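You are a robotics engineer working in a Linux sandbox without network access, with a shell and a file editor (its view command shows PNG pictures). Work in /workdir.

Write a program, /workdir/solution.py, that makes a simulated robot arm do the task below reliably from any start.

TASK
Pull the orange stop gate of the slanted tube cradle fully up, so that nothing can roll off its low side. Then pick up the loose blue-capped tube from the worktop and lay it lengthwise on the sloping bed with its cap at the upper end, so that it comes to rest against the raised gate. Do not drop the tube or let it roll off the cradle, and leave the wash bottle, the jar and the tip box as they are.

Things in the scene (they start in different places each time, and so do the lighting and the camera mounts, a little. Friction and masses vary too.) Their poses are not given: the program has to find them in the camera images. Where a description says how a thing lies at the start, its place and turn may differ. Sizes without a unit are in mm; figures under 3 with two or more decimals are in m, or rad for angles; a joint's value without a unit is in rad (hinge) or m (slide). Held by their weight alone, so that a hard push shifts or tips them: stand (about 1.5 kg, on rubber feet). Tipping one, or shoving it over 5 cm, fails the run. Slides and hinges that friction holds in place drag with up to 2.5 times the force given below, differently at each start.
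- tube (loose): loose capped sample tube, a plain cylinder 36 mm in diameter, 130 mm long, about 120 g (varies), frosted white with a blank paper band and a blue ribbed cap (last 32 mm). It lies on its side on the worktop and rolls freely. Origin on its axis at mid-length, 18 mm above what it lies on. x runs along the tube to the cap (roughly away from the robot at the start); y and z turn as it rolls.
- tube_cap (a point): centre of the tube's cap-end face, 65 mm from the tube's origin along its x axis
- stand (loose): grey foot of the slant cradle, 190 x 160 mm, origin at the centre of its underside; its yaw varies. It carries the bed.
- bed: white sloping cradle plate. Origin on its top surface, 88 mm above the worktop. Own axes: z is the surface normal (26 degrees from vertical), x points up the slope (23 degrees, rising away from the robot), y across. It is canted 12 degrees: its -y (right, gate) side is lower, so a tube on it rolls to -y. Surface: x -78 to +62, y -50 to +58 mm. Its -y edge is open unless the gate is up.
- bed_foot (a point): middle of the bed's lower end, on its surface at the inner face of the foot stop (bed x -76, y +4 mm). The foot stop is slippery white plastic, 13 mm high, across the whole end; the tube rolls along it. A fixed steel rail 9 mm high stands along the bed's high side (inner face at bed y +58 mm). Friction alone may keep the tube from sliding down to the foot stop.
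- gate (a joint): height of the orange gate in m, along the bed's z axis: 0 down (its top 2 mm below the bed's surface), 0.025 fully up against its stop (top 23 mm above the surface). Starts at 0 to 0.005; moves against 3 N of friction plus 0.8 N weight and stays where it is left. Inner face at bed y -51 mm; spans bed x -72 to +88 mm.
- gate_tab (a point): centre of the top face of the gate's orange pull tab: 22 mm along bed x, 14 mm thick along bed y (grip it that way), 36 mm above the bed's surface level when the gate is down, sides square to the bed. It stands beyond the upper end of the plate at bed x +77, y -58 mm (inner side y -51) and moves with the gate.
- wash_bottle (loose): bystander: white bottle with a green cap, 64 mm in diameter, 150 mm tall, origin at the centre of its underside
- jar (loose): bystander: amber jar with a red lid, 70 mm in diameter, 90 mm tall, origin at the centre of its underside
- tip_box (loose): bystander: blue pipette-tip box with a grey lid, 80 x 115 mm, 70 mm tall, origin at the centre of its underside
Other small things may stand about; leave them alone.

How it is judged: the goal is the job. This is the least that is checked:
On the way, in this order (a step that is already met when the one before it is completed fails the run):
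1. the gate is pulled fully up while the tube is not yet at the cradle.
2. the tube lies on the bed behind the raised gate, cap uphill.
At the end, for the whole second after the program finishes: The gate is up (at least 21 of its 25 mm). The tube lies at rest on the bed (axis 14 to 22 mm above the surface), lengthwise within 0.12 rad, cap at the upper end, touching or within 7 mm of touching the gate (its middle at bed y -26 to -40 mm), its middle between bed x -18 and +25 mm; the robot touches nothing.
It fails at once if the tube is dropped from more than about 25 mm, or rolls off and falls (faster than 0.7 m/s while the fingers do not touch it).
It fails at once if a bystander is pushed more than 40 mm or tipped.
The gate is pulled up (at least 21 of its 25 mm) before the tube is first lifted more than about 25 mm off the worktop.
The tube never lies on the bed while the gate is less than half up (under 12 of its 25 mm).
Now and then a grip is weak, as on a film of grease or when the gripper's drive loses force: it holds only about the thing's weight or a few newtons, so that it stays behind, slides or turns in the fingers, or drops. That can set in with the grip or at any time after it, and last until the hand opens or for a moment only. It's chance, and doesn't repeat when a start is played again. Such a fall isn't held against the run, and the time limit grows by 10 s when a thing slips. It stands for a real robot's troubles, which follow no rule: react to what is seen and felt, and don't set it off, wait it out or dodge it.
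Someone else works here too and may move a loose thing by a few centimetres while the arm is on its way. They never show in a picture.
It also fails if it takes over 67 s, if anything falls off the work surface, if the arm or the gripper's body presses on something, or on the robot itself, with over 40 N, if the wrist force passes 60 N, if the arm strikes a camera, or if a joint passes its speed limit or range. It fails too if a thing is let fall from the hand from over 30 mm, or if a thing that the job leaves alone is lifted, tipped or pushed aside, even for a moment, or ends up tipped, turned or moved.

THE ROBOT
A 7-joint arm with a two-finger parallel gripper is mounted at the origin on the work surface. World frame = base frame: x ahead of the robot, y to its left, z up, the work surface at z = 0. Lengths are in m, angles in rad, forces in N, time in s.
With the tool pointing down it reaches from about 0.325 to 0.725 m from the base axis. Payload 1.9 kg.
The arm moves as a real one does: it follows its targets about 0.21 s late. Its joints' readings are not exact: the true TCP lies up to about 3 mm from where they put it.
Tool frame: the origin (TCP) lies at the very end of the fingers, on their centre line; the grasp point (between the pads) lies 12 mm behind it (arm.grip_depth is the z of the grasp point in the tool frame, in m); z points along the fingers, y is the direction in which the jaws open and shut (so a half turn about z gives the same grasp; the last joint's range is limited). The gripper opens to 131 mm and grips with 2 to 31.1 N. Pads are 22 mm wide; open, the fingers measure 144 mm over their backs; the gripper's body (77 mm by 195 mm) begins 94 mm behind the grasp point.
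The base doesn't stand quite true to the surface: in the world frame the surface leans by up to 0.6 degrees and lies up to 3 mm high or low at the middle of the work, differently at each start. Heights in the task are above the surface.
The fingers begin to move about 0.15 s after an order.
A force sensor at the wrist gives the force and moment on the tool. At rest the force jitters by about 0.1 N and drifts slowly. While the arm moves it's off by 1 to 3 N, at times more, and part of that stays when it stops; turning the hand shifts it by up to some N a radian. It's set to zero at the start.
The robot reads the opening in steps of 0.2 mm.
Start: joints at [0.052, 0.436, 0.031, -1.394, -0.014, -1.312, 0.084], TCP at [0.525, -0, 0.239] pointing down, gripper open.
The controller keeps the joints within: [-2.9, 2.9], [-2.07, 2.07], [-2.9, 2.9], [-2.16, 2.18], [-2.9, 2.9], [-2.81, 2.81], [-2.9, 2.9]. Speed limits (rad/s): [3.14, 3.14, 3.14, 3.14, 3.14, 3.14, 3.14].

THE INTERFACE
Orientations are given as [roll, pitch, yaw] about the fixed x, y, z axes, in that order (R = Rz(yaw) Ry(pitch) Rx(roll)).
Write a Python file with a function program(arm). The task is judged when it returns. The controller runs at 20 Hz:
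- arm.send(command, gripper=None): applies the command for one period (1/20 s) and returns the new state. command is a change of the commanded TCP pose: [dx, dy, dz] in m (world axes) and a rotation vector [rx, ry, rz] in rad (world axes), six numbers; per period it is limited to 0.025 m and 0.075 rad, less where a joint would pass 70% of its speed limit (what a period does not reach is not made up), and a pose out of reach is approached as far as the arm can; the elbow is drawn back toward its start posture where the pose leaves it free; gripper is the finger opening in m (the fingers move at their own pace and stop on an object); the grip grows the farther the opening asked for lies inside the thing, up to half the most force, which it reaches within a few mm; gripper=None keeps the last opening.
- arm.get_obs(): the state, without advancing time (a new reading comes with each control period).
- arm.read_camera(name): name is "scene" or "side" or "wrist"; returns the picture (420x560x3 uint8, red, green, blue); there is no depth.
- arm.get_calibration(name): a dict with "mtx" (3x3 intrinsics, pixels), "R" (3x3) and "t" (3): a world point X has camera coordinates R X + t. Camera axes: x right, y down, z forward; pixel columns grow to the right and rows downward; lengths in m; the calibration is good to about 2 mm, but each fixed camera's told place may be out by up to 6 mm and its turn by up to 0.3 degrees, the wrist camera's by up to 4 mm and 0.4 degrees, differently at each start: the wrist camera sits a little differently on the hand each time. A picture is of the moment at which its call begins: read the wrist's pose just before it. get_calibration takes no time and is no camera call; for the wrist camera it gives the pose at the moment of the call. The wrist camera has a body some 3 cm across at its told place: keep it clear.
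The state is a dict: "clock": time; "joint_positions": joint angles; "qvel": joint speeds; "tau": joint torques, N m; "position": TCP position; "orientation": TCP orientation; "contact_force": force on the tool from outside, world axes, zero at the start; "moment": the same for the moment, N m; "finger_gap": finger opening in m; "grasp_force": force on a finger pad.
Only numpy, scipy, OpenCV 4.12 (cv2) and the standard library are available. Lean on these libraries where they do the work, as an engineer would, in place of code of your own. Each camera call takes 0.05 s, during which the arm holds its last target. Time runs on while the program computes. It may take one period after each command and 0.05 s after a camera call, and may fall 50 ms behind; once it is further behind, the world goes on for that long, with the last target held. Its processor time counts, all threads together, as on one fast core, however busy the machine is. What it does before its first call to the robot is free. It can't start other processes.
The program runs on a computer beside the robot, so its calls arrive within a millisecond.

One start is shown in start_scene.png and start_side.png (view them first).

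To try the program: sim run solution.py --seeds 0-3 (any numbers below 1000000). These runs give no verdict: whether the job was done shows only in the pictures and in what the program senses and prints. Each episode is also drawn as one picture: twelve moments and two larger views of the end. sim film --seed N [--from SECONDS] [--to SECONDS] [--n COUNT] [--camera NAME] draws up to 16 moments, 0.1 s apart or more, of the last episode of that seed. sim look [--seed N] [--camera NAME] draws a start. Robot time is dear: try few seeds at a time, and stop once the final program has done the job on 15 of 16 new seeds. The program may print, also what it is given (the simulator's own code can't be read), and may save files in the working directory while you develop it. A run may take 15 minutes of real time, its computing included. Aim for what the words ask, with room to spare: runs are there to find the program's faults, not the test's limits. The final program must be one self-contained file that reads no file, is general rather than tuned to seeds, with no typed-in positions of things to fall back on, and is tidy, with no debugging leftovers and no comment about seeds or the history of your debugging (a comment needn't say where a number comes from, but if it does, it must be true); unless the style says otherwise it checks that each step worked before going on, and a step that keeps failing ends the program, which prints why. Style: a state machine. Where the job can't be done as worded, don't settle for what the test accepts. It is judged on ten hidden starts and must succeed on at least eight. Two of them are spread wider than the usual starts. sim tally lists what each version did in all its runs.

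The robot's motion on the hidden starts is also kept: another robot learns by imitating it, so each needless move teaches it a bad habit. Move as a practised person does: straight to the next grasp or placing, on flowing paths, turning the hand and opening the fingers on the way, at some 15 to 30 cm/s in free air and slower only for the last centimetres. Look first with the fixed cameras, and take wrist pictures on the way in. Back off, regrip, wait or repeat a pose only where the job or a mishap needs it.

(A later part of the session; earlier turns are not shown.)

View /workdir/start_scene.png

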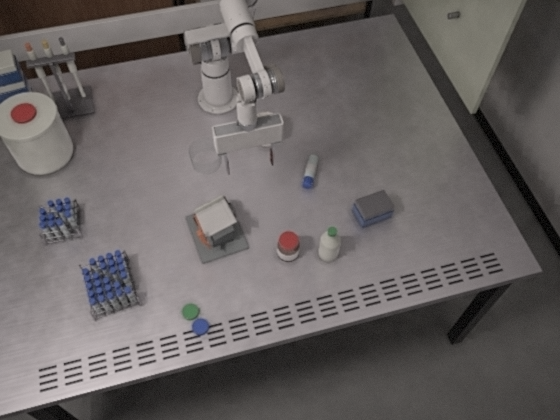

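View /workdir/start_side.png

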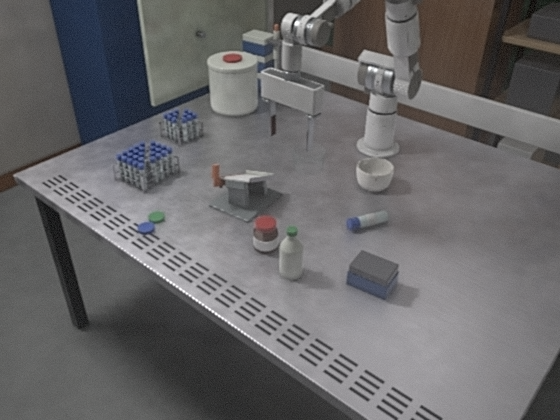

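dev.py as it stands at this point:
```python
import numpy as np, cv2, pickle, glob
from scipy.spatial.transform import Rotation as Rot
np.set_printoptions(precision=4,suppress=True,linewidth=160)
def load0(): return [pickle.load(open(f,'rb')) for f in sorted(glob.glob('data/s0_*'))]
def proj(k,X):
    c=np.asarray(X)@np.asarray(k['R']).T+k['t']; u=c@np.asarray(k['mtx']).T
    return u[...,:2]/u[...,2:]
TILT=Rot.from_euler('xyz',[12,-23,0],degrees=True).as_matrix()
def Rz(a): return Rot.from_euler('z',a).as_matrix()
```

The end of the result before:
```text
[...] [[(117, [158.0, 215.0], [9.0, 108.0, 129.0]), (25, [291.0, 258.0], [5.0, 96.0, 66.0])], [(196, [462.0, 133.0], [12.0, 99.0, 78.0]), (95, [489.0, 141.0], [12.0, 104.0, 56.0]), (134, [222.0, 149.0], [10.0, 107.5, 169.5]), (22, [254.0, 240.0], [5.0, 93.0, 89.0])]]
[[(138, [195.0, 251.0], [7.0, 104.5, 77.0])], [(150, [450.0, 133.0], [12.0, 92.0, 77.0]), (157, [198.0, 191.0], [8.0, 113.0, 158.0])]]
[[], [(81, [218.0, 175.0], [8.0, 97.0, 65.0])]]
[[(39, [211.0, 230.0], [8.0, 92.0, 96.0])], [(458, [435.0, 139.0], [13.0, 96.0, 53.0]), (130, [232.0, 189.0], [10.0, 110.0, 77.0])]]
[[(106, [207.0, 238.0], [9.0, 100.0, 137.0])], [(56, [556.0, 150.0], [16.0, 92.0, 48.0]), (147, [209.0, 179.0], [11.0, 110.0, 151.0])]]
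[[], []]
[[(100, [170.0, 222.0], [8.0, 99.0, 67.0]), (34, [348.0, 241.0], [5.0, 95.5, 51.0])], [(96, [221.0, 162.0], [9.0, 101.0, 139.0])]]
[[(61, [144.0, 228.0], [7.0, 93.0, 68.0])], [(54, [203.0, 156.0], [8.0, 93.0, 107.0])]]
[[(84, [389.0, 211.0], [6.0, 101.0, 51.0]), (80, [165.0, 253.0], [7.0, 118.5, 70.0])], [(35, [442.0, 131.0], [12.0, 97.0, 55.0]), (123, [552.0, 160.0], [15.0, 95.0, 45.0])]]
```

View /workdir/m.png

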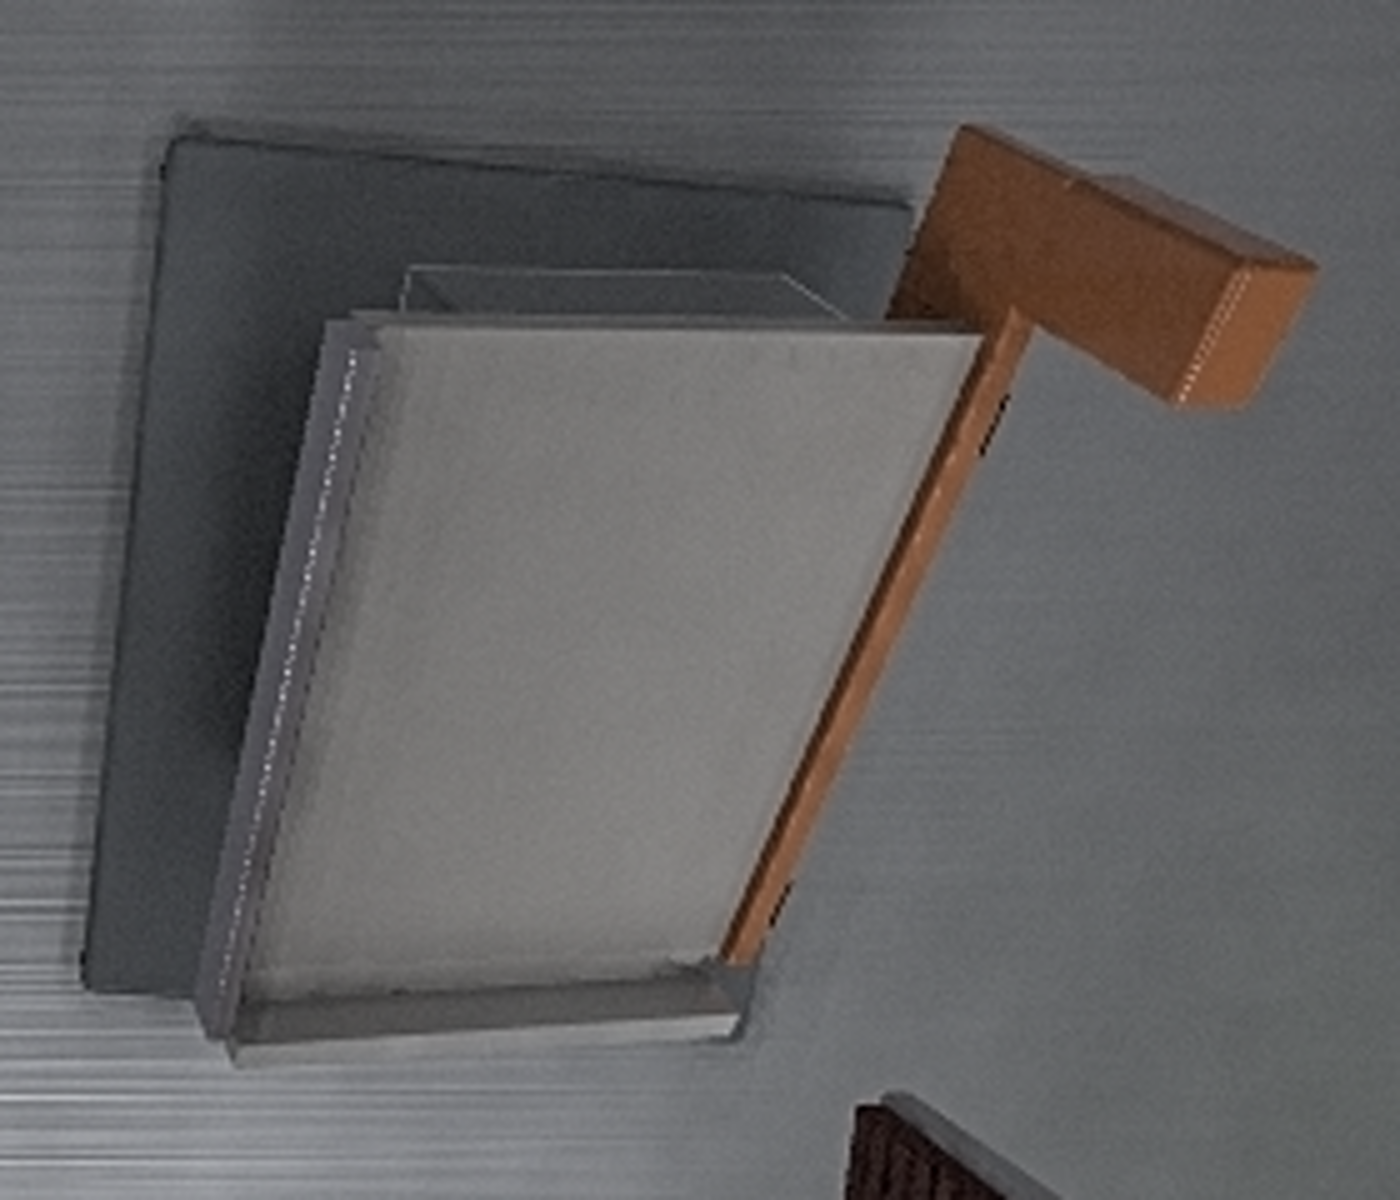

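```bash
cd /workdir; cat > t1.py <<'E'
from dev import *
from scipy.optimize import least_squares
D=load0(); k,im=D[6]['wrist']
def px(X,Y): return np.array([280+(X+.5)/5-.5,30+(Y+.5)/5-.5])
bed=[((62,-50,0),0,(980,337)),((62,58,0),0,(378,330)),((66,-51,36),1,(1175,405)),((88,-51,36),1,(1245,265)),((88,-65,36),1,(1318,265)),((66,-65,36),1,(1245,408)),((-76,58,0),0,(240,1005)),((-72,-51,-2),1,(735,965))]
def W(p,X,g): return np.array(p[:3])+Rz(p[3])@TILT@(np.array(X)+[0,0,g*p[4]])/1000
f=lambda p:np.concatenate([proj(k,W(p,X,g))-px(*u) for X,g,u in bed])
r=least_squares(f,[.6,-.1,.088,0,2]);print(r.x,r.fun)
p=r.x
def back(u,z):
    R=k['R'];C=-R.T@k['t'];d=R.T@np.linalg.solve(k['mtx'],[*u,1]);return C+d*(z-C[2])/d[2]
for z in (0.004,0.008,0.012):
  print(z,[Rz(-p[3])@(back(px(*u),z+p[2]-.088)-p[:3])*1000 for u in ((168,135),(914,205),(83,990))])
E
python3 t1.py
```

```text
[ 0.5594 -0.0893  0.0887 -0.0717  4.3432] [ 1.1997 -0.5346 -0.962   1.3093 -1.5888  1.4031 -0.6804 -0.424   1.6466 -0.3453  0.6125  0.5969 -0.4449 -1.1031  0.2182 -1.6548]
0.004 [array([ 95.6992,  81.8017, -84.    ]), array([ 93.444 , -79.2855, -84.    ]), array([-96.2711,  83.2463, -84.    ])]
0.008 [array([ 95.138 ,  82.1239, -80.    ]), array([ 92.9047, -77.3984, -80.    ]), array([-94.9675,  83.5545, -80.    ])]
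0.012 [array([ 94.5767,  82.4462, -76.    ]), array([ 92.3653, -75.5112, -76.    ]), array([-93.6638,  83.8627, -76.    ])]
```

```bash
cd /workdir; cat > t2.py <<'E'
from dev import *
import time
D=load0()
def orange(im):
    f=cv2.GaussianBlur(im,(0,0),0.8).astype(np.float32)
    med=np.median(f[::8,::8].reshape(-1,3),0); f*=med.mean()/med
    r,g,b=cv2.split(f)
    c=(r-b)/(r+g+b+30); h=(g-b)/np.maximum(r-b,1)
    return np.clip(c/0.15,0,1)*np.exp(-((h-.33)/.2)**2)
segs=[]
B=lambda p:TILT@np.array(p)/1000+[0,0,.088]
for a,b in [((62,-50,0),(62,58,0)),((-76,-50,0),(62,-50,0)),((-76,60,5),(62,60,5)),((-80,-50,13),(-80,58,13))]: segs.append((B(a),B(b)))
c=np.array([(95,80,6),(95,-80,6),(-95,-80,6),(-95,80,6)])/1000
for i in range(4): segs.append((c[i],c[(i+1)%4]))
P=np.concatenate([np.linspace(a,b,14)[1:-1] for a,b in segs]);T=np.concatenate([np.tile((b-a)/np.linalg.norm(b-a),(12,1)) for a,b in segs])
tab=B((77,-58,12))
out=[];poses=[]
for d in D:
    t0=time.process_time()
    gx,gy=np.meshgrid(np.arange(.25,.85,.004),np.arange(-.5,.5,.004))
    G=np.stack([gx,gy,gx*0+tab[2]],-1)
    S=1
    for c in ('scene','side'):
        k,im=d[c];o=cv2.GaussianBlur(orange(im),(0,0),2)
        S=S*cv2.remap(o,proj(k,G).astype(np.float32),None,cv2.INTER_LINEAR)
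    i=np.unravel_index(S.argmax(),S.shape);t=G[i]
    S2=S.copy();S2[np.hypot(gx-t[0],gy-t[1])<.08]=0
    yaws=np.radians(np.arange(-90,91,3));off=np.stack(np.meshgrid(*[np.arange(-.018,.0181,.003)]*2,[0]),-1).reshape(-1,3)
    sc=np.zeros((len(yaws),len(off)))
    for c in ('scene','side'):
        k,im=d[c];g=np.log(cv2.GaussianBlur(cv2.cvtColor(im,cv2.COLOR_RGB2GRAY).astype(np.float32),(0,0),1)+10)
        gr=np.dstack([cv2.Sobel(g,-1,1,0),cv2.Sobel(g,-1,0,1)])/8
        gr/=np.linalg.norm(gr,axis=2,keepdims=True)+.03
        du=proj(k,t+off)-proj(k,t)
        for j,y in enumerate(yaws):
            X=(P-tab)@Rz(y).T+t;u=proj(k,X);v=proj(k,X+T@Rz(y).T*.001)-u;v/=np.linalg.norm(v,axis=1,keepdims=True)
            s=cv2.remap(gr,(u[None]+du[:,None]).astype(np.float32),None,cv2.INTER_LINEAR)
            sc[j]+=(np.abs(s[...,0]*v[:,1]-s[...,1]*v[:,0])-np.abs((s*v).sum(-1))).mean(1)
    j,m=np.unravel_index(sc.argmax(),sc.shape);o=t+off[m]-Rz(yaws[j])@tab
    far=sc[np.abs(yaws-yaws[j])>.25].max()
    print(round(S.max(),3),round(S2.max(),3),o,np.degrees(yaws[j]).round(),off[m],sc.max().round(2),far.round(2),round(time.process_time()-t0,3))
    poses.append((o,yaws[j]))
    k,im=d['wrist'];im=im.copy()
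    for u in proj(k,P@Rz(yaws[j]).T+o): cv2.circle(im,tuple(u.round().astype(int)),1,(0,255,0),-1)
    out.append(im)
pickle.dump(poses,open('data/coarse.pk','wb'))
cv2.imwrite('m.png',np.vstack([np.hstack(out[3*i:3*i+3]) for i in range(4)])[...,::-1])
cv2.imwrite('m1.png',np.vstack([np.hstack([cv2.resize(D[i]['wrist'][1][230:420,a:a+160,::-1]*1.8,None,fx=4.5,fy=4.5,interpolation=cv2.INTER_CUBIC) for a in (70,400)]) for i in (3,7)]))
for d in D:
    o=d['obs'];R=Rot.from_euler('xyz',o['orientation']).as_matrix();k=d['wrist'][0]
    print(R.T@(-k['R'].T@k['t']-o['position']),Rot.from_matrix(k['R']@R).as_rotvec())
E
python3 t2.py
```

View /workdir/m.png

View /workdir/m1.png

```text
0.596 0.001 [ 0.4888 -0.1277  0.    ] -18.0 [-0.012 -0.006  0.   ] 1.0 0.51 0.108
0.498 0.002 [ 0.6152 -0.0456  0.    ] 18.0 [ 0.003 -0.     0.   ] 1.05 0.5 0.091
0.691 0.008 [ 0.4882 -0.1525  0.    ] 6.0 [0.015 0.012 0.   ] 0.85 0.53 0.094
0.835 0.013 [ 0.4808 -0.2367  0.    ] -18.0 [-0.012 -0.003  0.   ] 0.61 0.41 0.104
0.584 0.002 [ 0.6306 -0.1657  0.    ] -6.0 [ 0.009 -0.     0.   ] 0.94 0.58 0.1
0.037 0.002 [ 0.5298 -0.1527  0.    ] -18.0 [-0.003 -0.003  0.   ] 0.88 0.48 0.098
0.53 0.006 [ 0.5656 -0.0847  0.    ] -6.0 [ 0.012 -0.003  0.   ] 1.09 0.51 0.105
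0.748 0.006 [ 0.5861 -0.1244  0.    ] -9.0 [-0.003 -0.006  0.   ] 0.82 0.42 0.103
0.088 0.0 [ 0.6032 -0.1788  0.    ] 12.0 [0.015 0.006 0.   ] 1.0 0.51 0.097
0.41 0.002 [ 0.5062 -0.2088  0.    ] 12.0 [ 0.006 -0.     0.   ] 0.9 0.51 0.096
0.39 0.0 [ 0.5267 -0.2724  0.    ] -15.0 [-0.006 -0.012  0.   ] 0.93 0.52 0.098
0.341 0.005 [ 0.5988 -0.2357  0.    ] -18.0 [-0.006 -0.006  0.   ] 0.95 0.44 0.102
[ 0.0805 -0.0217 -0.1781] [ 0.2137  0.2123 -1.5601]
[ 0.0804 -0.0217 -0.1781] [ 0.2137  0.2124 -1.5601]
[ 0.0805 -0.0217 -0.1781] [ 0.2137  0.2123 -1.5601]
[ 0.0805 -0.0217 -0.1781] [ 0.2137  0.2124 -1.5601]
[ 0.0805 -0.0217 -0.1781] [ 0.2137  0.2123 -1.5602]
[ 0.0805 -0.0217 -0.1781] [ 0.2137  0.2123 -1.5601]
[ 0.0805 -0.0217 -0.1781] [ 0.2137  0.2124 -1.5601]
[ 0.0805 -0.0217 -0.1781] [ 0.2137  0.2123 -1.5601]
[ 0.0805 -0.0217 -0.178 ] [ 0.2138  0.2124 -1.5601]
[ 0.0804 -0.0217 -0.178 ] [ 0.2138  0.2124 -1.5601]
[ 0.0804 -0.0217 -0.1781] [ 0.2137  0.2123 -1.5601]
[ 0.0805 -0.0217 -0.1781] [ 0.2137  0.2123 -1.5601]
[ WARN:0@1.712] global loadsave.cpp:1063 imwrite_ Unsupported depth image for selected encoder is fallbacked to CV_8U.
```

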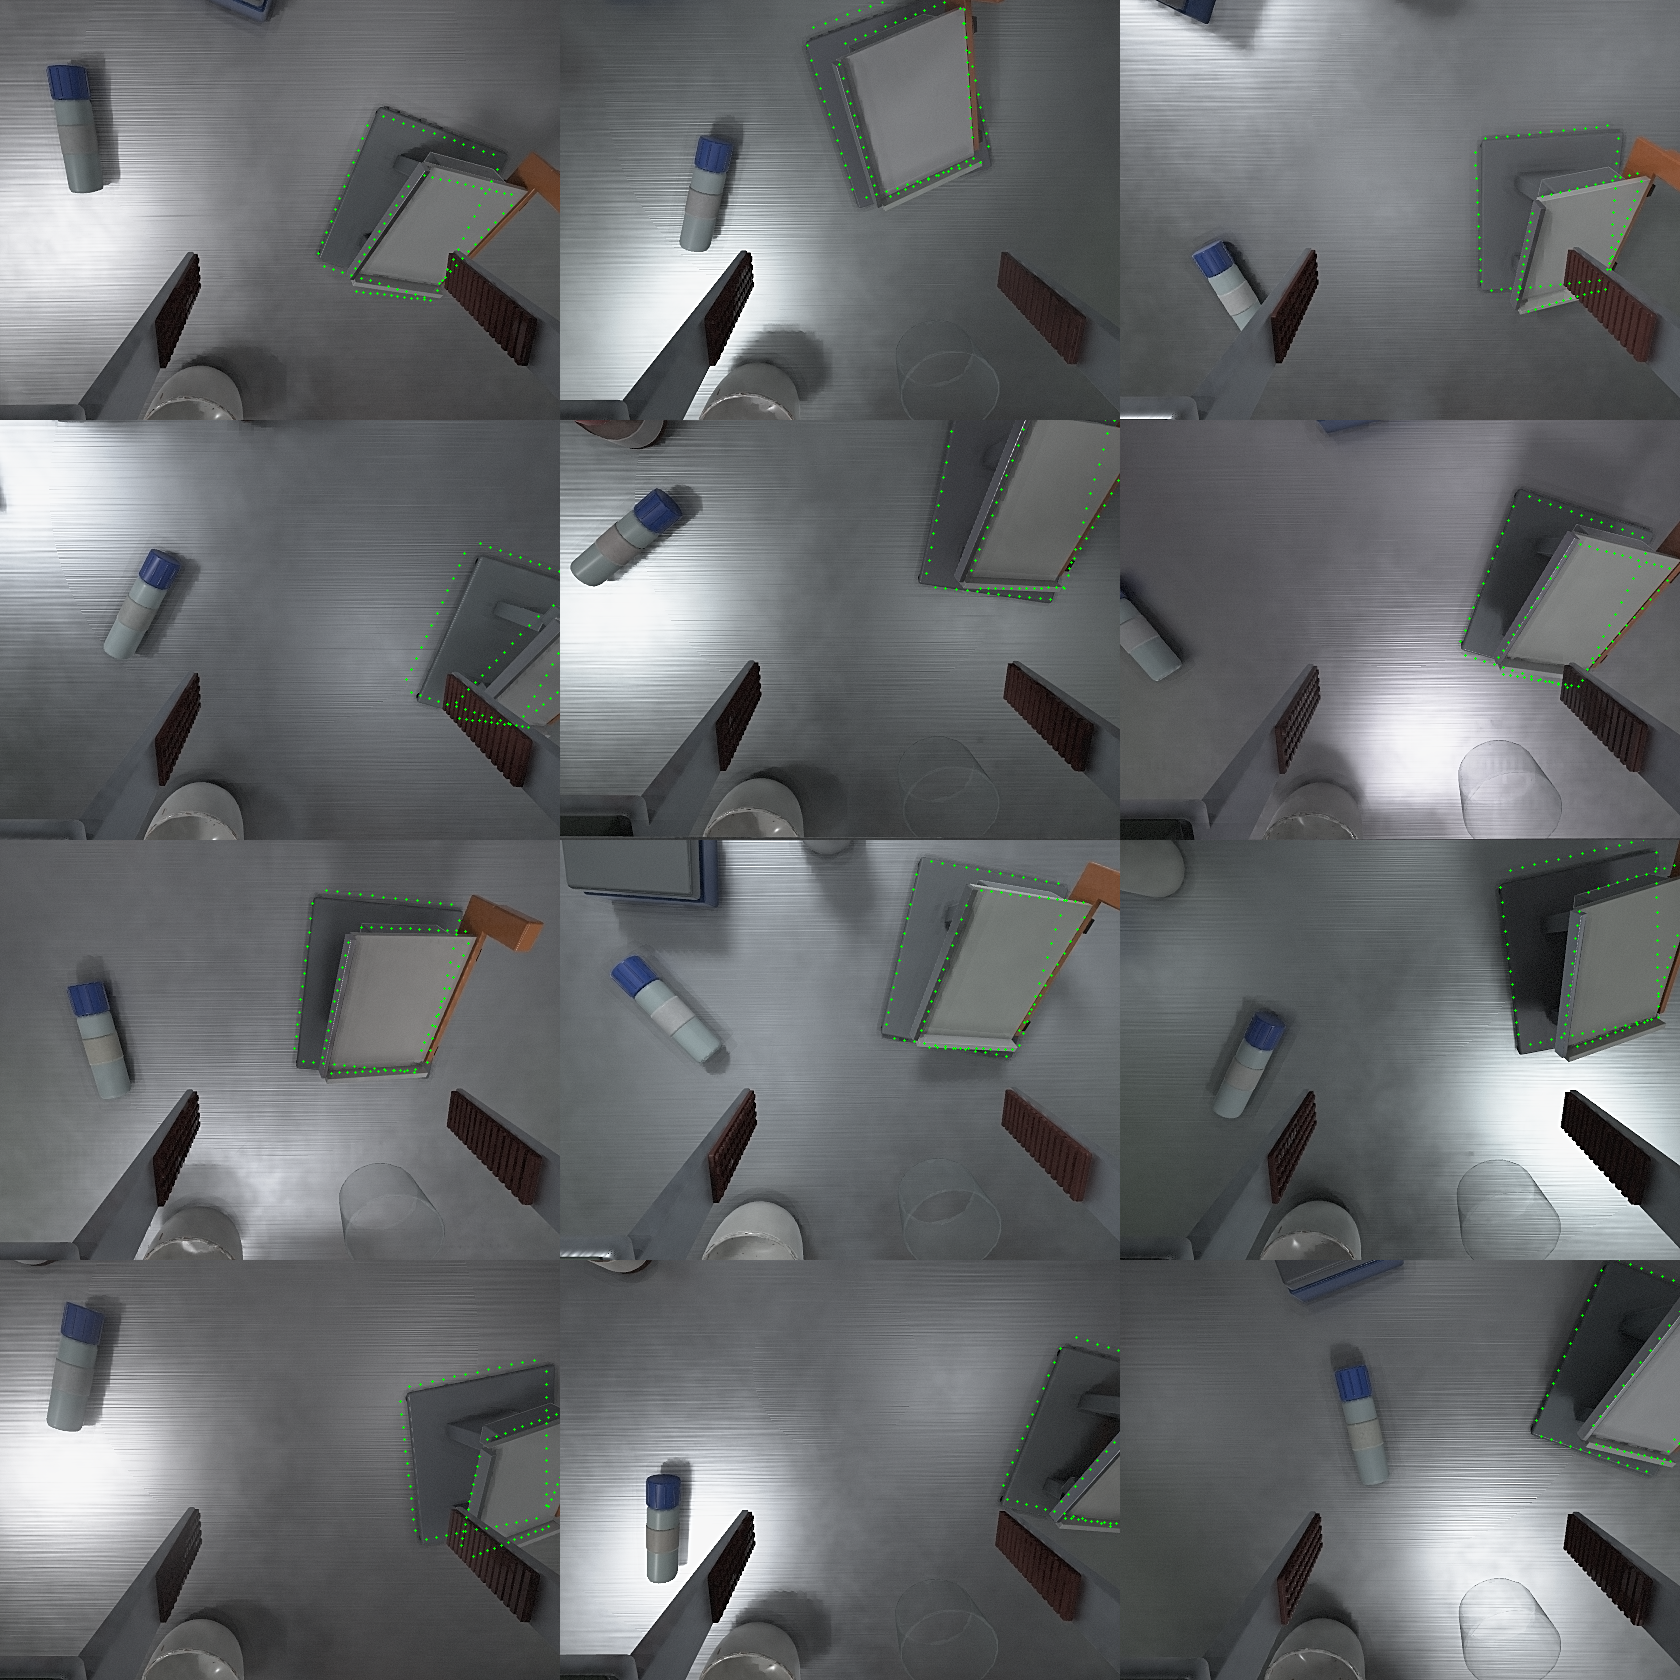

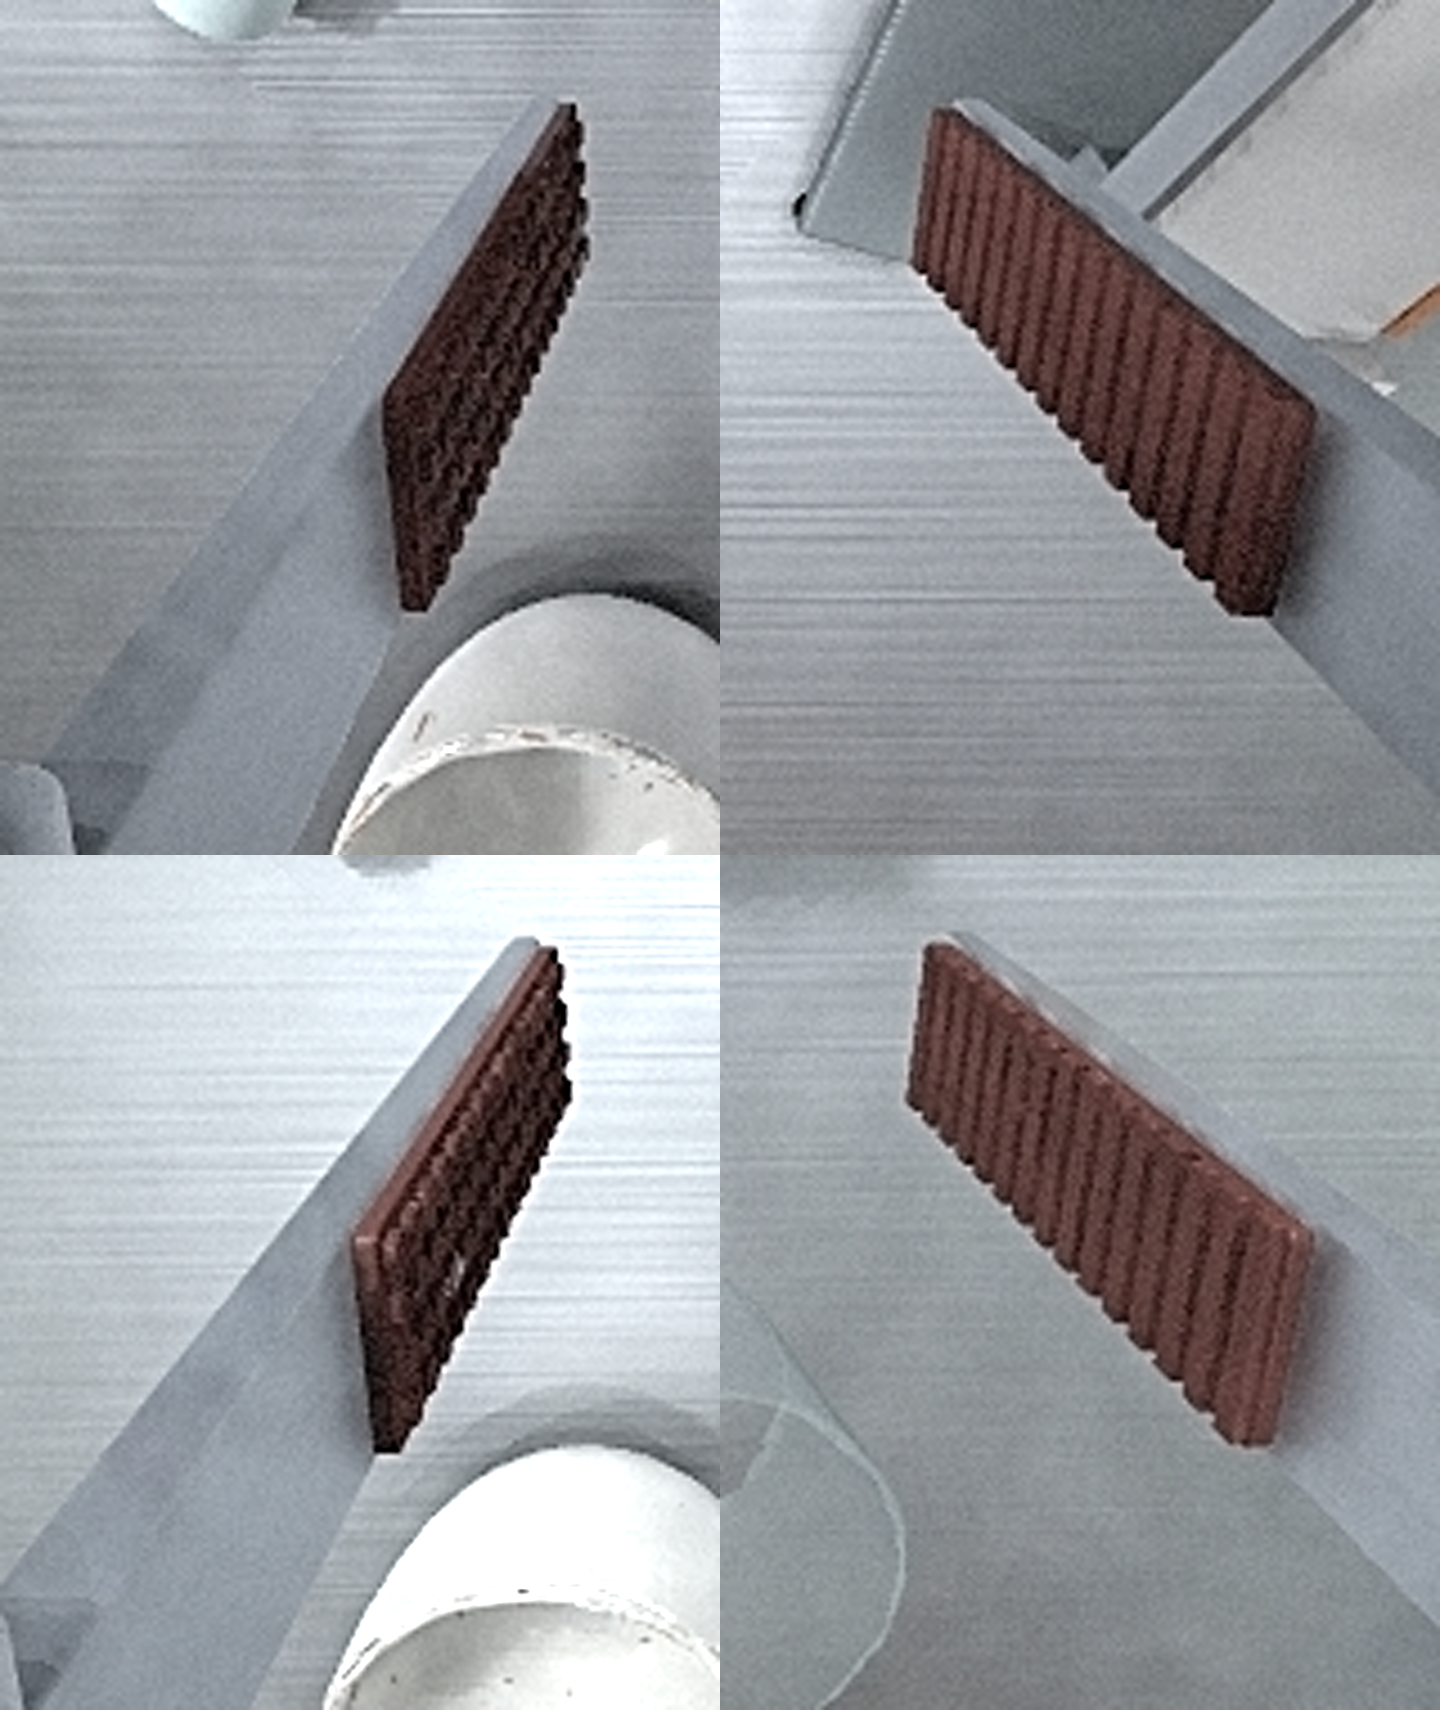

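```bash
cd /workdir; cat > probe1.py <<'E'
import numpy as np, pickle, os, time
from scipy.spatial.transform import Rotation as Rot
TILT=Rot.from_euler('xyz',[12,-23,0],degrees=True)
FL=Rot.from_euler('x',np.pi)
def program(arm):
    o=arm.get_obs(); p=np.array(o['position']); R=Rot.from_euler('xyz',o['orientation'])
    org,yaw=pickle.load(open('data/coarse.pk','rb'))[6]
    Rb=Rot.from_euler('z',yaw)*TILT; ob=org+[0,0,.088]
    shots=[];log=[]
    def snap():
        o=arm.get_obs();k=arm.get_calibration('wrist');shots.append((o,k,arm.read_camera('wrist')))
    def go(p1,R1,g,T):
        nonlocal p,R
        n=int(T*20);p0=p.copy();R0=R;rv=(R1*R0.inv()).as_rotvec()
        for i in range(1,n+11):
            s=min(i/n,1);s=s*s*(3-2*s)
            q=p0+(p1-p0)*s;Q=Rot.from_rotvec(rv*s)*R0
            o=arm.send(np.r_[q-p,(Q*R.inv()).as_rotvec()],g);p=q;R=Q;log.append((p,R.as_rotvec(),g,o))
            if i==n//2: snap()
        snap()
    B=lambda *a:ob+Rb.apply(np.array(a)/1000)
    snap()
    go(B(77,-58,130),Rb*FL,.06,1.2)
    go(B(77,-58,65),Rb*FL,.036,.7)
    go(B(-5,-20,80),Rb*FL,.014,.8)
    go(B(-20,-110,90),Rot.from_euler('z',yaw)*Rot.from_euler('xyz',[40,-10,0],degrees=True)*FL,0.0,1.)
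    go(np.array([.52,.1,.2]),FL,.07,1.4)
    go(np.array([.53,.215,.07]),Rot.from_euler('z',.2)*FL,.07,1.)
    pickle.dump((shots,log),open('data/p1.pk','wb'))
E
sim run probe1.py --seeds 6; python3 -c "
from dev import *
S,L=pickle.load(open('data/p1.pk','rb'))
cv2.imwrite('m.png',np.vstack([np.hstack([s[2] for s in S[1+3*i:4+3*i]]) for i in range(4)])[...,::-1])
for p,r,g,o in L[:60]+L[-3:]: print(round(o['clock'],2),p,o['position'],g,round(o['finger_gap'],4),o['contact_force'])
for s in S: print(s[0]['joint_positions'],s[0]['contact_force'],s[0]['finger_gap'])
"
```

View /workdir/m.png

```text
seed 6: ran (11.05 s)
  peaks (forces smoothed over 0.04 s; joint_speed as a share of its limit): {'wrist_N': 1.35, 'joint_speed': 0.41}
seed 6 drawn, picture: /workdir/pics/film_13_6.png
1 run
0.1 [0.5253 0.0004 0.2382] [0.525  0.0013 0.2383] 0.06 0.1313 [-0.0283 -0.0889  0.0787]
0.15 [ 0.5261 -0.0021  0.238 ] [0.525  0.0013 0.2383] 0.06 0.1313 [-0.1155 -0.0871  0.0451]
0.2 [ 0.5274 -0.0061  0.2377] [0.5255 0.0012 0.2385] 0.06 0.1313 [-0.7534  0.54    0.0891]
0.25 [ 0.5292 -0.0114  0.2373] [0.5264 0.0003 0.2386] 0.06 0.1266 [-0.3478  0.6383  0.3553]
0.3 [ 0.5314 -0.018   0.2367] [ 0.5271 -0.002   0.2384] 0.06 0.118 [-0.3234 -0.1662  0.645 ]
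0.35 [ 0.534  -0.0256  0.2361] [ 0.528  -0.0055  0.238 ] 0.06 0.1079 [1.0572 0.6197 0.6447]
0.4 [ 0.5368 -0.034   0.2354] [ 0.5294 -0.0101  0.2376] 0.06 0.0974 [0.1194 0.1633 0.0539]
0.45 [ 0.5399 -0.0433  0.2346] [ 0.5311 -0.0158  0.2371] 0.06 0.0868 [ 0.2965 -0.6765  0.3731]
0.5 [ 0.5432 -0.0531  0.2338] [ 0.5333 -0.0223  0.2366] 0.06 0.0761 [0.0207 0.3749 0.7095]
0.55 [ 0.5466 -0.0634  0.2329] [ 0.5358 -0.0296  0.236 ] 0.06 0.0664 [ 0.8299  1.5918 -0.161 ]
0.6 [ 0.5502 -0.074   0.2321] [ 0.5385 -0.0377  0.2354] 0.06 0.0623 [1.0631 0.9745 0.6154]
0.65 [ 0.5538 -0.0847  0.2312] [ 0.5414 -0.0465  0.2346] 0.06 0.0608 [ 0.3601  0.5049 -0.6601]
0.75 [ 0.5574 -0.0954  0.2303] [ 0.5469 -0.0661  0.2331] 0.06 0.06 [-1.1336 -1.3214  3.6712]
0.8 [ 0.5609 -0.106   0.2294] [ 0.5494 -0.0741  0.2324] 0.06 0.06 [-1.4438 -0.7664  1.4212]
0.85 [ 0.5644 -0.1163  0.2286] [ 0.5526 -0.0808  0.2319] 0.06 0.06 [0.3919 0.9166 1.2028]
0.9 [ 0.5676 -0.1261  0.2277] [ 0.5556 -0.0894  0.2312] 0.06 0.06 [1.2924 0.5683 0.3159]
0.95 [ 0.5707 -0.1353  0.227 ] [ 0.5584 -0.0995  0.2304] 0.06 0.06 [-0.1652  2.5226 -0.9301]
1.0 [ 0.5736 -0.1438  0.2263] [ 0.5613 -0.1091  0.2297] 0.06 0.06 [0.2288 1.1064 1.1318]
1.05 [ 0.5761 -0.1514  0.2256] [ 0.5643 -0.1184  0.2293] 0.06 0.06 [0.616  0.0759 0.1237]
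1.1 [ 0.5783 -0.1579  0.2251] [ 0.5674 -0.1276  0.2289] 0.06 0.06 [ 0.1528 -0.2851  0.0944]
1.15 [ 0.5801 -0.1633  0.2247] [ 0.57   -0.1365  0.2281] 0.06 0.06 [3.3751 0.1851 1.7076]
1.2 [ 0.5815 -0.1673  0.2243] [ 0.5723 -0.1447  0.2273] 0.06 0.06 [1.3123 0.3696 1.9252]
1.25 [ 0.5823 -0.1698  0.2241] [ 0.5745 -0.152   0.2267] 0.06 0.06 [ 2.8015 -1.3751  1.4823]
1.3 [ 0.5826 -0.1707  0.224 ] [ 0.5763 -0.1584  0.2261] 0.06 0.06 [ 1.6561 -0.1858  0.4131]
1.35 [ 0.5826 -0.1707  0.224 ] [ 0.5777 -0.1636  0.2257] 0.06 0.06 [ 1.4646 -0.2956  0.6796]
1.4 [ 0.5826 -0.1707  0.224 ] [ 0.5787 -0.1675  0.2254] 0.06 0.06 [-0.0033 -0.4276  0.5385]
1.45 [ 0.5826 -0.1707  0.224 ] [ 0.5798 -0.1697  0.2253] 0.06 0.06 [1.0146 0.0256 0.9827]
1.5 [ 0.5826 -0.1707  0.224 ] [ 0.5807 -0.1705  0.2251] 0.06 0.06 [-0.5831 -0.5466  0.8668]
1.55 [ 0.5826 -0.1707  0.224 ] [ 0.5814 -0.1707  0.225 ] 0.06 0.06 [ 0.8786 -0.2499  1.59  ]
1.6 [ 0.5826 -0.1707  0.224 ] [ 0.5819 -0.171   0.2249] 0.06 0.06 [-0.1782 -0.2843  1.2933]
1.65 [ 0.5826 -0.1707  0.224 ] [ 0.5822 -0.1712  0.2248] 0.06 0.06 [ 0.0396 -0.0876  1.0112]
1.7 [ 0.5826 -0.1707  0.224 ] [ 0.5824 -0.1713  0.2247] 0.06 0.06 [ 0.131  -0.044   0.6875]
1.75 [ 0.5826 -0.1707  0.224 ] [ 0.5825 -0.1714  0.2246] 0.06 0.06 [ 0.1354 -0.0481  0.5931]
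1.8 [ 0.5826 -0.1707  0.224 ] [ 0.5826 -0.1714  0.2245] 0.06 0.06 [0.1645 0.0648 0.7181]
1.9 [ 0.583  -0.1705  0.2232] [ 0.5827 -0.1715  0.2244] 0.036 0.06 [0.0197 0.0383 0.655 ]
1.95 [ 0.584  -0.1701  0.2208] [ 0.5828 -0.1716  0.2243] 0.036 0.06 [0.0002 0.0506 0.5878]
2.0 [ 0.5857 -0.1694  0.2171] [ 0.5831 -0.1717  0.224 ] 0.036 0.06 [ 0.2858 -0.0034  0.9148]
2.05 [ 0.5878 -0.1685  0.2124] [ 0.5837 -0.1717  0.2231] 0.036 0.0554 [-0.3787  0.287   0.9773]
2.1 [ 0.5902 -0.1675  0.207 ] [ 0.5846 -0.1715  0.2212] 0.036 0.0467 [-0.3332  0.4364  1.2652]
2.15 [ 0.5929 -0.1664  0.201 ] [ 0.5857 -0.1714  0.2182] 0.036 0.0398 [0.1806 0.4121 1.1899]
2.2 [ 0.5956 -0.1653  0.1948] [ 0.5872 -0.171   0.2143] 0.036 0.0374 [-0.2571  0.1528 -0.4641]
2.3 [ 0.5984 -0.1641  0.1885] [ 0.5909 -0.1687  0.2046] 0.036 0.0361 [0.3587 1.1181 1.1081]
2.35 [ 0.6011 -0.163   0.1826] [ 0.5926 -0.1678  0.2003] 0.036 0.0361 [-0.2115  0.8114  0.9585]
2.4 [ 0.6035 -0.162   0.1771] [ 0.5948 -0.1674  0.1965] 0.036 0.0361 [ 0.2271  0.5783 -0.2961]
2.45 [ 0.6056 -0.1611  0.1724] [ 0.5972 -0.1667  0.192 ] 0.036 0.0361 [-0.6151 -0.2914  1.3253]
2.5 [ 0.6073 -0.1604  0.1688] [ 0.5993 -0.1655  0.1868] 0.036 0.0361 [ 0.9385 -1.4223  1.8431]
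2.55 [ 0.6083 -0.16    0.1664] [ 0.6013 -0.1642  0.1816] 0.036 0.0361 [ 0.4775 -0.4524  1.9762]
2.6 [ 0.6087 -0.1598  0.1655] [ 0.6032 -0.1632  0.1771] 0.036 0.0361 [ 0.4291 -0.2225  1.6205]
2.65 [ 0.6087 -0.1598  0.1655] [ 0.6048 -0.1624  0.1733] 0.036 0.0361 [ 0.2527 -0.4523  1.7974]
2.7 [ 0.6087 -0.1598  0.1655] [ 0.606  -0.1619  0.1705] 0.036 0.0361 [0.2484 0.7012 0.5801]
2.75 [ 0.6087 -0.1598  0.1655] [ 0.6069 -0.1616  0.1688] 0.036 0.0361 [ 0.1711 -0.3169  0.3724]
2.8 [ 0.6087 -0.1598  0.1655] [ 0.6076 -0.1614  0.1679] 0.036 0.0361 [ 0.0677 -0.4319  0.8904]
2.85 [ 0.6087 -0.1598  0.1655] [ 0.6081 -0.1614  0.1673] 0.036 0.0361 [ 0.0857 -0.1057  0.8639]
2.9 [ 0.6087 -0.1598  0.1655] [ 0.6084 -0.1613  0.1669] 0.036 0.0361 [ 0.0291 -0.1363  0.614 ]
2.95 [ 0.6087 -0.1598  0.1655] [ 0.6086 -0.161   0.1667] 0.036 0.0361 [-0.0447 -0.072   0.6071]
3.0 [ 0.6087 -0.1598  0.1655] [ 0.6088 -0.1607  0.1664] 0.036 0.0361 [ 0.2518 -0.0617  0.8406]
3.05 [ 0.6087 -0.1598  0.1655] [ 0.6089 -0.1606  0.1663] 0.036 0.0361 [0.3085 0.1867 1.0865]
3.1 [ 0.6087 -0.1598  0.1655] [ 0.6089 -0.1607  0.1662] 0.036 0.0361 [0.4021 0.2827 0.9987]
3.2 [ 0.6078 -0.1594  0.1654] [ 0.6089 -0.1609  0.166 ] 0.014 0.0361 [0.4543 0.1773 1.1967]
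3.25 [ 0.6053 -0.158   0.165 ] [ 0.6088 -0.161   0.1659] 0.014 0.0361 [0.3218 0.0869 1.2656]
9.6 [0.53  0.215 0.07 ] [0.5304 0.2128 0.0712] 0.07 0.0699 [-0.461   0.0715  0.2385]
9.65 [0.53  0.215 0.07 ] [0.5303 0.2131 0.071 ] 0.07 0.0699 [-0.3426  0.2205  0.0156]
9.7 [0.53  0.215 0.07 ] [0.5303 0.2132 0.0708] 0.07 0.0699 [-0.4736  0.0672  0.019 ]
[ 0.0518  0.4357  0.0328 -1.3938 -0.0118 -1.3125  0.0837] [0. 0. 0.] 0.131274
[-0.0599  0.4039  0.0105 -1.4544  0.0595 -1.1731 -0.0554] [ 0.3601  0.5049 -0.6601] 0.060774999999999996
[-0.4421  0.4127  0.0587 -1.519   0.3649 -0.9152 -0.5108] [0.1645 0.0648 0.7181] 0.060027
[-0.4437  0.428   0.0675 -1.5264  0.3641 -0.8897 -0.5106] [-0.2571  0.1528 -0.4641] 0.037399999999999996
[-0.4269  0.507   0.0943 -1.5475  0.3617 -0.782  -0.5085] [0.4021 0.2827 0.9987] 0.036091
[-0.4262  0.4749  0.0947 -1.6102  0.3753 -0.7536 -0.5217] [ 0.3906 -1.6175 -0.2192] 0.014398999999999999
[-0.3952  0.3505  0.0702 -1.8362  0.4458 -0.6584 -0.5845] [ 0.3326 -0.2599  0.7952] 0.014025
[-0.5398  0.4253  0.1111 -1.7287  0.5089 -0.841  -0.7006] [-0.0944  0.0025  2.0022] 0.000374
[-0.8589  0.7485  0.2622 -1.3109  0.4989 -1.3841 -0.7666] [-0.2109  0.089   1.9472] 0.000374
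[-0.5969  0.5408  0.2103 -1.5163  0.4131 -1.1896 -0.5566] [0.2068 0.4089 2.5696] 0.069938
[ 0.172   0.4518  0.1289 -1.4767 -0.0613 -1.2168  0.311 ] [-0.3304 -0.2918  0.0726] 0.069938
[ 0.226   0.501   0.125  -1.4952 -0.0686 -1.1497  0.317 ] [ 0.4391 -0.7685  2.1451] 0.069938
[ 0.3658  0.6793  0.1346 -1.494  -0.1054 -0.975   0.3315] [-0.4736  0.0672  0.019 ] 0.069938
```

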